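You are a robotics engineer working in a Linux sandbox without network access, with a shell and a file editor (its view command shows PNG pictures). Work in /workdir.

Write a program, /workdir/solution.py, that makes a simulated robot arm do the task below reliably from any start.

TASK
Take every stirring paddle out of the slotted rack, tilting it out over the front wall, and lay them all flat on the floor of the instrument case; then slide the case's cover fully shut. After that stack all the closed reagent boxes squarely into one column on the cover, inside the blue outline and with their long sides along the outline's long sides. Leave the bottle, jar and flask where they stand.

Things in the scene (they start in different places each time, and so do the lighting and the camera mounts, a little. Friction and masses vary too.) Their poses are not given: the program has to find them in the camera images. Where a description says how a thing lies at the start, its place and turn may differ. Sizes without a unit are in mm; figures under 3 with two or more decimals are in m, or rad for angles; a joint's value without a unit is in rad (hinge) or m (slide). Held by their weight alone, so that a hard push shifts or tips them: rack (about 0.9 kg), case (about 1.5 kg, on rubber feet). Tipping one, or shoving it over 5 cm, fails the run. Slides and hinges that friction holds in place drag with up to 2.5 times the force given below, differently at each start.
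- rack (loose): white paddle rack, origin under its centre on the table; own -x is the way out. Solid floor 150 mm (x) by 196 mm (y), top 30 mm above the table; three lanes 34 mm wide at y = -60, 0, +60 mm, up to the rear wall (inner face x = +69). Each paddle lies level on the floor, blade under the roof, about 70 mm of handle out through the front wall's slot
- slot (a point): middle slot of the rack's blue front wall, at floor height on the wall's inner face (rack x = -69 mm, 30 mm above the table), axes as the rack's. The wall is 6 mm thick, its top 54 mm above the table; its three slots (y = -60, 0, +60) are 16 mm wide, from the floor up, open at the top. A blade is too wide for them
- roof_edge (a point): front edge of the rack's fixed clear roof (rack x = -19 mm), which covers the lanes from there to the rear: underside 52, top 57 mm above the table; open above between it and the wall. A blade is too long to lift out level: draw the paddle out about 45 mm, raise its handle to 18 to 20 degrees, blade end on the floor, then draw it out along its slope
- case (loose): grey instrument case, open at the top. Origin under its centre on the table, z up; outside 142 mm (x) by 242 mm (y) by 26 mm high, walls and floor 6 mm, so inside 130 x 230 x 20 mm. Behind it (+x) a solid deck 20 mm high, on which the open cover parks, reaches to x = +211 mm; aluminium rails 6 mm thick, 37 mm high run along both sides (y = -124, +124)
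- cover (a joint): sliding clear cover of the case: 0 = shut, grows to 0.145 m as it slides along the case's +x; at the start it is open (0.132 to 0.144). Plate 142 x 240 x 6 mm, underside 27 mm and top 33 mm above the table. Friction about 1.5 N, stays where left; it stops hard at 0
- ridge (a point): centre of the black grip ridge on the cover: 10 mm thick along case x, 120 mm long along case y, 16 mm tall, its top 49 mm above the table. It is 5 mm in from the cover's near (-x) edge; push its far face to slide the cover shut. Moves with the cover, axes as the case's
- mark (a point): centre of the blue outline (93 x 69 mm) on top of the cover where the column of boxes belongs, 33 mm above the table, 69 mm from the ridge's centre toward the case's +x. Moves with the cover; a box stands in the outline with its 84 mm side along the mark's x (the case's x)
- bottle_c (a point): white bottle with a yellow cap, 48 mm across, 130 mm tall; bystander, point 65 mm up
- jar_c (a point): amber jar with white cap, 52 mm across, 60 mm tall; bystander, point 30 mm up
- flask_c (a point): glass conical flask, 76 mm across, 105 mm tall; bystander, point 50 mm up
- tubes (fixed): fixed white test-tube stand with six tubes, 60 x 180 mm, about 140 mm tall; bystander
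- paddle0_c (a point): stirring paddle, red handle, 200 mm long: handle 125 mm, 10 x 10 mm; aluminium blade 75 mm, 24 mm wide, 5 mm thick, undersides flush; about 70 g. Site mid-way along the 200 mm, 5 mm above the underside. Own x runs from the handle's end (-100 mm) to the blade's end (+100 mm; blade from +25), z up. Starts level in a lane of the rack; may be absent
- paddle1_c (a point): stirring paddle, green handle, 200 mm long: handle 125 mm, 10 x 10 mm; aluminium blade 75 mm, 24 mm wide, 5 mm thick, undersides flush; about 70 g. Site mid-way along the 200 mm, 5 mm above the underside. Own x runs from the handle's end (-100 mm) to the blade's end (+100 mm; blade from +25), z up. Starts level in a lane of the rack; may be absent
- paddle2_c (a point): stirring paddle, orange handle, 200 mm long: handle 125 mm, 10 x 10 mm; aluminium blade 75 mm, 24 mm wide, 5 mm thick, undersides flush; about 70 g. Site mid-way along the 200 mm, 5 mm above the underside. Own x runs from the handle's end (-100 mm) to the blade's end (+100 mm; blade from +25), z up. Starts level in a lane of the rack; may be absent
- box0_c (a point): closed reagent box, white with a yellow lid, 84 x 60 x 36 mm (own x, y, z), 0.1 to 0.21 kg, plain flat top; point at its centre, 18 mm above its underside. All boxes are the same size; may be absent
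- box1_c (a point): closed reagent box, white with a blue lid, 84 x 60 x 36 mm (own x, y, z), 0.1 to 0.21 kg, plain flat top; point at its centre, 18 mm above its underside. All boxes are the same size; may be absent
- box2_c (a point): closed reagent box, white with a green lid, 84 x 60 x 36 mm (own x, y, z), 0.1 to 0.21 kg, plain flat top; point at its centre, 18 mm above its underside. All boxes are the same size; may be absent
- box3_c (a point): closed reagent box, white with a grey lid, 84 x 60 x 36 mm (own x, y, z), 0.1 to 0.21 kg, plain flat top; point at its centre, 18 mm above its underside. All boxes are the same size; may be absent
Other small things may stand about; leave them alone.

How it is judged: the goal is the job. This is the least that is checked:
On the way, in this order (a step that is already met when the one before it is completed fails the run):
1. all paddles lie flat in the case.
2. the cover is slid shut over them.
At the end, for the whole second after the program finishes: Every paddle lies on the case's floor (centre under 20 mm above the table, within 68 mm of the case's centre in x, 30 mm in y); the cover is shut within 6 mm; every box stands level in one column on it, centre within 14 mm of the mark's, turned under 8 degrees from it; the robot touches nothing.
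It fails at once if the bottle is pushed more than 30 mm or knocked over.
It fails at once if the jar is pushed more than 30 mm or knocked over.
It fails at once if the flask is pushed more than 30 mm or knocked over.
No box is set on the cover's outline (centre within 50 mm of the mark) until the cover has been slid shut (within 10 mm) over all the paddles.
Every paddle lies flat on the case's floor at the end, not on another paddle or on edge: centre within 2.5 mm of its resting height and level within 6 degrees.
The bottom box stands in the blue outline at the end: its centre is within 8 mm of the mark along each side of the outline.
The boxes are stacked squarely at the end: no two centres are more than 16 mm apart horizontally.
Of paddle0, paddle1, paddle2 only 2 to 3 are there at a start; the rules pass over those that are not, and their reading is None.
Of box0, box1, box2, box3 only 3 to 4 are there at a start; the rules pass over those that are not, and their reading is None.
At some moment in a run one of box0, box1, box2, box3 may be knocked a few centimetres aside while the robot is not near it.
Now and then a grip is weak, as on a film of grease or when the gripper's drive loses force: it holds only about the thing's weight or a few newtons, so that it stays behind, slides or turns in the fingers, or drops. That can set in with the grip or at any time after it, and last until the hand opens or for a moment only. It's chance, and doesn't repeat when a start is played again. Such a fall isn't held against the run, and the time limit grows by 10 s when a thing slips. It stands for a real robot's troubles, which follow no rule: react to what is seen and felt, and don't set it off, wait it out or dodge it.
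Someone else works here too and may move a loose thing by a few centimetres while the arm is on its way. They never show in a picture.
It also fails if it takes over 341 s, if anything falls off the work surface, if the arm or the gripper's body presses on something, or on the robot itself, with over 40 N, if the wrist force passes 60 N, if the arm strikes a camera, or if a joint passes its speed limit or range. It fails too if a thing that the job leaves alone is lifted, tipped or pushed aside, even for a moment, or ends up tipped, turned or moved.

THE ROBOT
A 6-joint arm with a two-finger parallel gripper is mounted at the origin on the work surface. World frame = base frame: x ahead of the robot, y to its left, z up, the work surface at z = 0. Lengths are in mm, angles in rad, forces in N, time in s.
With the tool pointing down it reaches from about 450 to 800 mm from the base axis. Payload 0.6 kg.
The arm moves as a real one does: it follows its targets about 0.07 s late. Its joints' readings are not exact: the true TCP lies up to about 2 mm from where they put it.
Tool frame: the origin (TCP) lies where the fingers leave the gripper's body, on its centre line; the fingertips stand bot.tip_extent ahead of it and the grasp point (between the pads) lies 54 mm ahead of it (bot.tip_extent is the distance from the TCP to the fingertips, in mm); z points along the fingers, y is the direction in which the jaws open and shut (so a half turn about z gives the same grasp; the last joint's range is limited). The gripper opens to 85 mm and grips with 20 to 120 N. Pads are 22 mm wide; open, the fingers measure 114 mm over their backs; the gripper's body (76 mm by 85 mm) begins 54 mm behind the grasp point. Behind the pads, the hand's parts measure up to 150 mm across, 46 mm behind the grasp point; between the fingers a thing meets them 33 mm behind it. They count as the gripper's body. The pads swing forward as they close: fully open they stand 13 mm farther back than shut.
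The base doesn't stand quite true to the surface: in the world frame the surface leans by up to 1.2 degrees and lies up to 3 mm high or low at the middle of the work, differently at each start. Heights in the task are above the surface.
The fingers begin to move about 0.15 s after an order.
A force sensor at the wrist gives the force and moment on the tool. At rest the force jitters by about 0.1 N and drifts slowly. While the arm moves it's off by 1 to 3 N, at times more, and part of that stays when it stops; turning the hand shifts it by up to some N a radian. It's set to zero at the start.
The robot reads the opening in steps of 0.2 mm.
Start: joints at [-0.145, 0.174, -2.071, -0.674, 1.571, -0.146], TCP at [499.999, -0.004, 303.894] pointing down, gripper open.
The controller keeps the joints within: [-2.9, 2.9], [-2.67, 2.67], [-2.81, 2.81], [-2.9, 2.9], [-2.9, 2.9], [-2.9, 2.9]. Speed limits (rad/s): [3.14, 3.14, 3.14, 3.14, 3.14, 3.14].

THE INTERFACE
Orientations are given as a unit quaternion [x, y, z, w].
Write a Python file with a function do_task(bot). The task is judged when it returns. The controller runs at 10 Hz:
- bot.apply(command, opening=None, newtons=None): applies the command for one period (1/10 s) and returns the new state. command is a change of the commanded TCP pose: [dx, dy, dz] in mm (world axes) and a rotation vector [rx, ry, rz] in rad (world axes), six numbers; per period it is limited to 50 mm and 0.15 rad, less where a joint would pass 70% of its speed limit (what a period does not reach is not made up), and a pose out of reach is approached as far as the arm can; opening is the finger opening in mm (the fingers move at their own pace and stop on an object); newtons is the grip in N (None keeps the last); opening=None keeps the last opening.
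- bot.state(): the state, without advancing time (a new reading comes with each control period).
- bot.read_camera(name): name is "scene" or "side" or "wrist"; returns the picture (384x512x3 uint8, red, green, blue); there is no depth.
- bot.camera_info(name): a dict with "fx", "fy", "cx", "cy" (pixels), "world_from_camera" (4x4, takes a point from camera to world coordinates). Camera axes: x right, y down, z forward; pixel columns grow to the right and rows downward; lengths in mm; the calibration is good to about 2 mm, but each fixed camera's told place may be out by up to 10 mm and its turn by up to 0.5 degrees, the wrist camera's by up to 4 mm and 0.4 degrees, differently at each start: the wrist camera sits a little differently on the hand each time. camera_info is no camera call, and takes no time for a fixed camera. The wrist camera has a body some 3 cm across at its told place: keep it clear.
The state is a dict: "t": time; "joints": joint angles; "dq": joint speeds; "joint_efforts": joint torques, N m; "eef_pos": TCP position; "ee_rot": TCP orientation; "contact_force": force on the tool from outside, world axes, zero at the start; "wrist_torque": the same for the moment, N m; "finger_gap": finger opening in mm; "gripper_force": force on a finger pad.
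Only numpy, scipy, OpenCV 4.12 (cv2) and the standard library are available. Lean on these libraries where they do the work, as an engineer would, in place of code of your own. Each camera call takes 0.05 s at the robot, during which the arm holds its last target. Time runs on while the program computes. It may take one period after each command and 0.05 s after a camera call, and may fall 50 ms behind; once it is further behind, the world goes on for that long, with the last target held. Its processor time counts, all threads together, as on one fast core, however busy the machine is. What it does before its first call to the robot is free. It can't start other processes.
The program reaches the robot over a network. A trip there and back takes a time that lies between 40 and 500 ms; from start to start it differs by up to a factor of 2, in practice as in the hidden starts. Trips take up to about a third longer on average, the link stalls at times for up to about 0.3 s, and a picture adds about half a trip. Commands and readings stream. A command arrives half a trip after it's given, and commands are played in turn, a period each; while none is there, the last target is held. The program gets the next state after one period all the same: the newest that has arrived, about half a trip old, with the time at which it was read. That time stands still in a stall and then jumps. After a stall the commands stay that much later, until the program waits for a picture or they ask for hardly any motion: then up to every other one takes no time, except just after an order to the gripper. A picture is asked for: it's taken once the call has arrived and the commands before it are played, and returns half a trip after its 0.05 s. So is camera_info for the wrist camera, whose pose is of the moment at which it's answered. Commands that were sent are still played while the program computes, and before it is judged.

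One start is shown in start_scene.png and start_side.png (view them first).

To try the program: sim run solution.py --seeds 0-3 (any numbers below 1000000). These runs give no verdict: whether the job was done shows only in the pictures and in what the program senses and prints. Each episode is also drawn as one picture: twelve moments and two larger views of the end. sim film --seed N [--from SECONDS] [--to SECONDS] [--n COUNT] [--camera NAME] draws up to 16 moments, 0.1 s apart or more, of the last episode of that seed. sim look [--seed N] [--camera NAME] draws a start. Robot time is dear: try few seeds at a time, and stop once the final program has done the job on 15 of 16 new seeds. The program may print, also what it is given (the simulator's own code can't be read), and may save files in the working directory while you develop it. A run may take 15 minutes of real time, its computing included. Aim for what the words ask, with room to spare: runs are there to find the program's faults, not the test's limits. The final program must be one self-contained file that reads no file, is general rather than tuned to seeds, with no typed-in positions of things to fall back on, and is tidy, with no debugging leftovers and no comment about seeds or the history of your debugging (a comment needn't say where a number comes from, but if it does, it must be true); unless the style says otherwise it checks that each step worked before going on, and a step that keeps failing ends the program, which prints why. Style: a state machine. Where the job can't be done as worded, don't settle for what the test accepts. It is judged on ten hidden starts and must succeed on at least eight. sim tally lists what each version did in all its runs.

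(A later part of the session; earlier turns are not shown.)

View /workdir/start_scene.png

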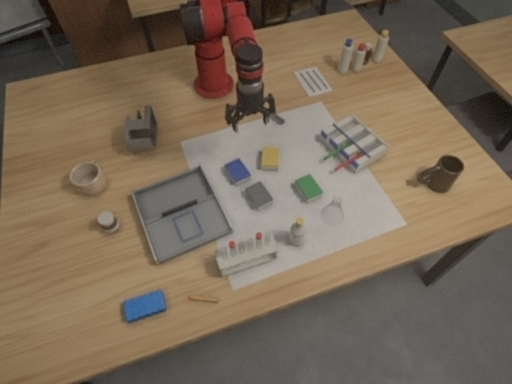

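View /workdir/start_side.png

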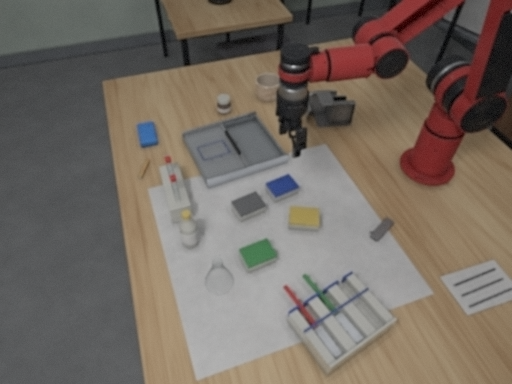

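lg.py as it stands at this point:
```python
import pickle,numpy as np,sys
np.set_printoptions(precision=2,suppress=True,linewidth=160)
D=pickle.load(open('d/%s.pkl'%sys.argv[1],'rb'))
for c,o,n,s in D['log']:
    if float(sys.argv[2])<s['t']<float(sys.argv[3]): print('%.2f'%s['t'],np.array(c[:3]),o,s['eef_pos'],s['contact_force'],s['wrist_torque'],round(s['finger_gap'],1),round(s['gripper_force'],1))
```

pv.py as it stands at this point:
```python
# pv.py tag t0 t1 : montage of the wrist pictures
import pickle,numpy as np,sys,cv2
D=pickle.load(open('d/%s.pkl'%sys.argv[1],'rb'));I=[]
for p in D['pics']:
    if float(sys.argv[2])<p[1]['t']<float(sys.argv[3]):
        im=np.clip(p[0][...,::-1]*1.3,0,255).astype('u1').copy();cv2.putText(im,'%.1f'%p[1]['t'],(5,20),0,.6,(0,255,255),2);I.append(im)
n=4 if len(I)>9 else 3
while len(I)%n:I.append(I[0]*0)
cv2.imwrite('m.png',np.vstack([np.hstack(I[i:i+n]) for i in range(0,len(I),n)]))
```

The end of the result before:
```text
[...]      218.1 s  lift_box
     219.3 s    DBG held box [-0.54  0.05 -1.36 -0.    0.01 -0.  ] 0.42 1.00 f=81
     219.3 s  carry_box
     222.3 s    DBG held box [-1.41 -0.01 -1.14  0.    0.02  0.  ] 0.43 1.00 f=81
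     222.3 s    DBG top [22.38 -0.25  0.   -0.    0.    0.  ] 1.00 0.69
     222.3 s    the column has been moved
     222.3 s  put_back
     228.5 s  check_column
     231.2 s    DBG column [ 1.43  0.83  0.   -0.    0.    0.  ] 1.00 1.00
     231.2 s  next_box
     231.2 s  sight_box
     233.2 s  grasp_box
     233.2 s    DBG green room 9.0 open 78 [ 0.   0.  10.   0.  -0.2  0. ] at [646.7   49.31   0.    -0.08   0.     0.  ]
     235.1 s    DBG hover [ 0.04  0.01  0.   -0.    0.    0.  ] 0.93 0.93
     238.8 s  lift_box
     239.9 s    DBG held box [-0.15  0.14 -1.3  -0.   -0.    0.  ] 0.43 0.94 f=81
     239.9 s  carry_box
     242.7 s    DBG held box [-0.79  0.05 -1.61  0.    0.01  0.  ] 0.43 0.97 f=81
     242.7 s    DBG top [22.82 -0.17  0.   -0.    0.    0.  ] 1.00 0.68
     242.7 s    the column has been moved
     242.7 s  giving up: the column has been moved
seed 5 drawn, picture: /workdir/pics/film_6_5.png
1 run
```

```bash
cd /workdir; python3 lg.py a_18037 111.5 120.6 | cut -c1-130; python3 pv.py a_18037 107 161
```

View /workdir/m.png

```text
111.52 [ 0.01  0.02 -1.38] None [ 601.51 -212.97  121.97] [-0.03 -0.1  -0.12] [-0.02  0.01  0.  ] 0.0 0.0
111.62 [ 0.01  0.02 -1.38] None [ 601.48 -212.93  120.48] [-0.52 -0.31  0.31] [-0.03  0.02  0.01] 0.0 0.0
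111.72 [ 0.01  0.02 -1.38] None [ 601.4  -212.92  118.95] [-0.16 -0.04  0.24] [-0.01  0.02  0.  ] 0.0 0.0
111.82 [ 0.01  0.02 -1.38] None [ 601.35 -212.87  117.5 ] [-0.04  0.22 -0.07] [-0.01  0.02  0.01] 0.0 0.0
111.92 [ 0.01  0.02 -1.38] None [ 601.3  -212.87  116.04] [ 0.13 -0.15 -0.1 ] [-0.03  0.01  0.01] 0.0 0.0
112.00 [ 0.01  0.02 -1.38] None [ 601.37 -212.88  114.96] [ 0.07 -0.24 -0.05] [-0.03  0.02  0.01] 0.0 0.0
112.11 [ 0.01  0.02 -1.38] None [ 601.44 -212.8   113.5 ] [-0.29 -0.45  0.04] [-0.04  0.03  0.02] 0.0 0.0
112.22 [ 0.01  0.02 -1.38] None [ 601.46 -212.75  111.99] [-0.12 -0.38  0.1 ] [-0.03  0.02  0.01] 0.0 0.0
112.32 [ 0.01  0.02 -1.38] None [ 601.49 -212.71  110.63] [-0.16 -0.41  0.06] [-0.03  0.02  0.01] 0.0 0.0
112.41 [ 0.01  0.02 -1.04] None [ 601.49 -212.69  109.35] [-0.12 -0.07 -0.1 ] [-0.02  0.02  0.01] 0.0 0.0
112.52 [ 0.    0.01 -0.35] None [ 601.45 -212.64  108.03] [ 0.19 -0.07 -0.18] [-0.02 -0.01  0.01] 0.0 0.0
112.61 [0. 0. 0.] None [ 601.42 -212.62  107.5 ] [ 0.08 -0.03  0.1 ] [-0.02  0.    0.  ] 0.0 0.0
112.72 [0. 0. 0.] None [ 601.53 -212.67  107.59] [0.25 0.04 0.36] [-0.02  0.01  0.  ] 0.0 0.0
112.82 [0. 0. 0.] None [ 601.52 -212.66  107.57] [ 0.05 -0.12  0.15] [-0.01  0.    0.  ] 0.0 0.0
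112.92 [0. 0. 0.] None [ 601.55 -212.67  107.61] [ 0.1  -0.03  0.2 ] [-0.   -0.01  0.  ] 0.0 0.0
113.02 [0. 0. 0.] None [ 601.52 -212.66  107.56] [ 0.06 -0.03  0.31] [-0.01  0.01 -0.  ] 0.0 0.0
113.11 [-0.56  0.08 -0.  ] None [ 601.54 -212.67  107.61] [ 0.11 -0.15  0.23] [-0.    0.01  0.  ] 0.0 0.0
113.22 [-1.67  0.23 -0.  ] None [ 601.56 -212.69  107.73] [-0.02 -0.22  0.22] [-0.02  0.01 -0.  ] 0.0 0.0
113.31 [-2.23  0.3  -0.01] None [ 600.21 -212.05  107.19] [ 0.08 -0.16  0.04] [-0.02  0.01 -0.  ] 0.0 0.0
113.42 [-2.23  0.3  -0.01] None [ 597.72 -211.44  107.  ] [ 0.08  0.08 -0.18] [-0.02  0.01  0.  ] 0.0 0.0
113.52 [-2.23  0.3  -0.01] None [ 595.49 -211.47  107.43] [ 0.11 -0.05 -0.02] [-0.01  0.    0.01] 0.0 0.0
113.61 [-2.23  0.3  -0.01] None [ 593.36 -211.32  107.52] [-0.11 -0.39  0.25] [-0.02  0.01  0.02] 0.0 0.0
113.71 [-2.23  0.3  -0.01] None [ 591.08 -211.14  107.57] [-0.06 -0.49  0.41] [-0.04  0.01  0.01] 0.0 0.0
113.82 [-2.23  0.3  -0.01] None [ 588.64 -210.88  107.61] [ 0.09 -0.25  0.24] [-0.02  0.01  0.  ] 0.0 0.0
113.92 [-1.67  0.23 -0.  ] None [ 586.73 -210.59  107.69] [ 3.53 -1.3  -2.44] [-0.25 -0.7  -0.01] 0.0 1.8
114.01 [-0.56  0.08 -0.  ] None [ 585.02 -210.38  107.69] [ 3.6  -1.05 -2.93] [-0.25 -0.71 -0.01] 0.0 1.8
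114.10 [0. 0. 0.] None [ 584.13 -210.26  107.69] [ 3.48 -1.08 -2.87] [-0.24 -0.71 -0.  ] 0.0 1.8
114.22 [0. 0. 0.] None [ 583.85 -210.22  107.69] [ 3.34 -0.99 -2.74] [-0.23 -0.7  -0.  ] 0.0 1.8
114.32 [0. 0. 0.] None [ 583.84 -210.22  107.69] [ 3.49 -0.99 -2.58] [-0.22 -0.71  0.  ] 0.0 1.8
114.41 [-1.19  0.16 -0.  ] None [ 583.82 -210.21  107.69] [ 3.35 -1.05 -2.51] [-0.19 -0.71 -0.01] 0.0 1.8
114.52 [-3.57  0.49 -0.01] None [ 583.02 -210.1   107.69] [ 3.9  -1.14 -2.33] [-0.2  -0.74 -0.  ] 0.0 1.8
114.62 [-4.76  0.65 -0.01] None [ 580.18 -209.72  107.7 ] [ 4.   -0.9  -2.53] [-0.21 -0.76 -0.  ] 0.0 1.9
114.72 [-4.76  0.65 -0.01] None [ 575.69 -209.11  107.7 ] [ 3.84 -0.56 -2.66] [-0.2  -0.77 -0.01] 0.0 2.0
114.82 [-4.76  0.65 -0.01] None [ 570.85 -208.46  107.7 ] [ 3.79 -1.02 -2.7 ] [-0.19 -0.79 -0.  ] 0.0 2.0
114.92 [-4.76  0.65 -0.01] None [ 566.1  -207.83  107.71] [ 3.61 -0.92 -2.05] [-0.17 -0.78 -0.  ] 0.0 2.0
115.01 [-4.76  0.65 -0.01] None [ 561.77 -207.23  107.71] [ 3.94 -1.16 -2.45] [-0.18 -0.79 -0.01] 0.0 2.0
115.11 [-4.76  0.65 -0.01] None [ 557.05 -206.6   107.72] [ 4.2  -0.68 -1.26] [-0.13 -0.81 -0.02] 0.0 2.0
115.21 [-4.76  0.65 -0.01] None [ 552.32 -205.95  107.73] [ 4.4  -0.5  -1.43] [-0.14 -0.81 -0.02] 0.0 2.0
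115.31 [-4.76  0.65 -0.01] None [ 547.58 -205.31  107.73] [ 3.96 -0.74 -2.06] [-0.12 -0.79 -0.01] 0.0 2.0
115.42 [-4.76  0.65 -0.01] None [ 542.45 -204.61  107.73] [ 4.5  -0.79 -1.76] [-0.11 -0.79 -0.02] 0.0 2.0
115.52 [-4.76  0.65 -0.01] None [ 537.7  -203.97  107.74] [ 4.14 -0.71 -1.77] [-0.11 -0.8  -0.02] 0.0 2.0
115.62 [-4.76  0.65 -0.01] None [ 532.96 -203.33  107.74] [ 3.92 -0.63 -1.69] [-0.1  -0.78 -0.  ] 0.0 2.0
115.72 [-4.76  0.65 -0.01] None [ 528.22 -202.69  107.74] [ 3.97 -0.72 -1.23] [-0.08 -0.8  -0.01] 0.0 2.0
115.82 [-4.76  0.65 -0.01] None [ 523.48 -202.05  107.74] [ 4.06 -0.58 -1.07] [-0.06 -0.79 -0.01] 0.0 2.0
115.92 [-4.76  0.65 -0.01] None [ 518.73 -201.41  107.75] [ 4.2  -0.3  -0.38] [-0.05 -0.79 -0.02] 0.0 2.0
116.02 [-4.76  0.65 -0.01] None [ 513.99 -200.77  107.75] [ 4.03 -0.2  -0.6 ] [-0.03 -0.79 -0.01] 0.0 2.0
116.12 [-4.76  0.65 -0.01] None [ 509.25 -200.13  107.75] [ 4.31 -0.29 -0.12] [-0.03 -0.8  -0.02] 0.0 2.0
116.21 [-4.76  0.65 -0.01] None [ 504.89 -199.54  107.74] [4.1  0.06 0.18] [-0.   -0.8  -0.02] 0.0 2.0
116.31 [-4.76  0.65 -0.01] None [ 500.15 -198.9   107.75] [ 3.62 -0.08  0.47] [ 0.01 -0.78 -0.01] 0.0 2.0
116.42 [-4.76  0.65 -0.01] None [ 495.01 -198.2   107.75] [4.31 0.21 1.15] [ 0.04 -0.8  -0.03] 0.0 2.0
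116.52 [-4.76  0.65 -0.01] None [ 490.26 -197.56  107.74] [4.09 0.21 1.59] [ 0.03 -0.78 -0.01] 0.0 2.0
116.62 [-4.76  0.65 -0.01] None [ 485.52 -196.92  107.74] [ 4.33 -0.07  2.46] [ 0.04 -0.78 -0.02] 0.0 2.0
116.72 [-4.76  0.65 -0.01] None [ 480.77 -196.28  107.74] [4.26 0.36 2.59] [ 0.05 -0.77 -0.02] 0.0 2.0
116.82 [-4.76  0.65 -0.01] None [ 476.02 -195.63  107.73] [4.15 0.21 2.98] [ 0.06 -0.78 -0.03] 0.0 2.0
116.91 [-3.57  0.49 -0.01] None [ 471.66 -195.05  107.72] [3.9  0.01 3.41] [ 0.08 -0.76 -0.01] 0.0 2.0
117.00 [-1.19  0.16 -0.  ] None [ 467.84 -194.55  107.66] [3.81 0.22 3.98] [ 0.07 -0.72 -0.01] -0.0 1.9
117.10 [0. 0. 0.] None [ 465.18 -194.28  107.29] [ 3.35 -0.23  3.48] [-0.   -0.66 -0.01] -0.0 1.8
117.21 [0. 0. 0.] None [ 464.68 -194.22  107.26] [ 3.21 -0.18  3.4 ] [-0.01 -0.6  -0.  ] -0.0 1.7
117.31 [0. 0. 0.] None [ 464.68 -194.22  107.26] [ 3.2  -0.15  3.44] [-0.02 -0.62 -0.01] -0.0 1.7
117.42 [0. 0. 0.] None [ 464.68 -194.22  107.26] [3.25 0.01 3.38] [-0.01 -0.63 -0.  ] -0.0 1.7
117.52 [0. 0. 0.] None [ 464.68 -194.23  107.26] [ 3.34 -0.19  3.51] [-0.02 -0.63 -0.01] -0.0 1.7
117.61 [-0.76  0.1  -0.  ] None [ 464.67 -194.23  107.25] [ 3.22 -0.3   3.49] [-0.02 -0.61 -0.01] -0.0 1.7
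117.72 [-0.76  0.1  -0.  ] None [ 464.33 -194.14  107.27] [ 3.67 -0.8   3.2 ] [-0.16 -0.65 -0.01] 0.0 1.8
117.81 [-0.76  0.1  -0.  ] None [ 463.63 -194.03  107.26] [ 3.57 -1.21  3.38] [-0.23 -0.66 -0.01] 0.0 1.8
117.92 [-0.76  0.1  -0.  ] None [ 462.76 -193.91  107.26] [ 3.65 -1.5   3.26] [-0.27 -0.67  0.01] 0.0 1.8
118.02 [-0.76  0.1  -0.  ] None [ 461.98 -193.81  107.27] [ 3.84 -1.63  3.07] [-0.3  -0.68 -0.01] 0.0 1.8
118.12 [-0.76  0.1  -0.  ] None [ 461.21 -193.71  107.27] [ 3.69 -2.09  2.95] [-0.35 -0.68 -0.01] 0.0 1.8
118.22 [-0.76  0.1  -0.  ] None [ 460.45 -193.6   107.27] [ 3.71 -2.05  3.16] [-0.36 -0.66 -0.  ] 0.0 1.8
118.31 [-0.76  0.1  -0.  ] None [ 459.75 -193.51  107.27] [ 3.47 -2.2   2.94] [-0.41 -0.64  0.  ] 0.0 1.8
118.42 [-0.76  0.1  -0.  ] None [ 458.93 -193.4   107.27] [ 3.73 -1.94  3.31] [-0.42 -0.65  0.  ] 0.0 1.8
118.52 [-0.76  0.1  -0.  ] None [ 458.17 -193.28  107.27] [ 3.54 -2.32  3.46] [-0.45 -0.64 -0.  ] 0.0 1.8
118.62 [-0.76  0.1  -0.  ] None [ 457.41 -193.18  107.27] [ 3.56 -2.78  3.09] [-0.5  -0.64  0.01] 0.0 1.8
118.70 [-0.76  0.1  -0.  ] None [ 456.78 -193.09  107.26] [ 3.53 -2.58  2.97] [-0.51 -0.63 -0.  ] 0.0 1.8
118.82 [-0.76  0.1  -0.  ] None [ 455.87 -192.92  107.2 ] [ 3.47 -2.65  2.87] [-0.54 -0.63  0.02] 0.0 1.9
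118.92 [-0.76  0.1  -0.  ] None [ 455.11 -192.81  107.2 ] [ 3.27 -2.95  3.1 ] [-0.55 -0.61  0.02] 0.0 1.8
119.01 [-0.76  0.1  -0.  ] None [ 454.75 -192.77  107.28] [ 6.91 -4.32 -0.34] [-0.86 -1.35  0.  ] 0.0 3.7
119.12 [-0.76  0.1  -0.  ] None [ 454.21 -192.45  107.29] [ 7.03 -3.27 -0.39] [-0.69 -1.4  -0.01] 0.0 3.7
119.22 [-0.76  0.1  -0.  ] None [ 453.58 -192.14  107.3 ] [ 7.18 -2.79 -0.39] [-0.58 -1.44 -0.01] 0.0 3.8
119.32 [0. 0. 0.] None [ 452.91 -191.86  107.3 ] [ 7.53 -2.52 -0.1 ] [-0.52 -1.49 -0.02] 0.0 3.9
119.42 [0. 0. 0.] None [ 452.67 -191.77  107.3 ] [ 7.66 -2.58 -0.21] [-0.52 -1.49 -0.02] 0.0 3.9
119.52 [0. 0. 0.] None [ 452.67 -191.77  107.31] [ 7.54 -2.49 -0.32] [-0.51 -1.49 -0.03] 0.0 3.9
119.62 [0. 0. 0.] None [ 452.67 -191.77  107.31] [ 7.59 -2.49 -0.33] [-0.51 -1.48 -0.02] 0.0 3.9
119.72 [ 1.11 -0.15  0.  ] None [ 452.67 -191.77  107.31] [ 7.64 -2.47 -0.31] [-0.51 -1.48 -0.03] 0.0 3.9
119.82 [ 2.6  -0.37  0.76] None [ 452.73 -191.81  107.26] [ 5.02 -1.19  2.15] [-0.23 -0.98 -0.02] 0.0 2.6
119.92 [ 1.84 -0.3   2.63] None [ 453.18 -191.79  106.26] [ 1.28 -0.32  0.71] [-0.1  -0.2  -0.01] 0.0 0.6
120.01 [ 0.35 -0.12  4.13] None [ 454.18 -191.65  106.81] [ 0.04 -0.04 -0.95] [-0.01  0.02  0.  ] 0.0 0.0
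120.12 [-0.02 -0.07  4.5 ] None [ 456.47 -192.58  112.17] [-0.16 -0.45  0.17] [-0.02 -0.    0.01] 0.0 0.0
120.22 [-0.02 -0.07  4.5 ] None [ 457.01 -192.85  117.21] [-0.09  0.1  -0.29] [-0.02  0.02  0.01] 0.0 0.0
120.31 [-0.02 -0.07  4.5 ] None [ 457.29 -193.04  121.73] [ 0.19 -0.35 -0.3 ] [-0.04  0.01  0.01] 0.0 0.0
120.41 [-0.02 -0.07  4.5 ] None [ 457.39 -193.12  126.34] [ 0.24 -0.18 -0.39] [-0.03  0.    0.  ] 0.0 0.0
120.52 [-0.02 -0.06  3.37] None [ 457.51 -193.2   131.28] [-0.24  0.02  0.16] [-0.03  0.01  0.01] 0.0 0.0
```

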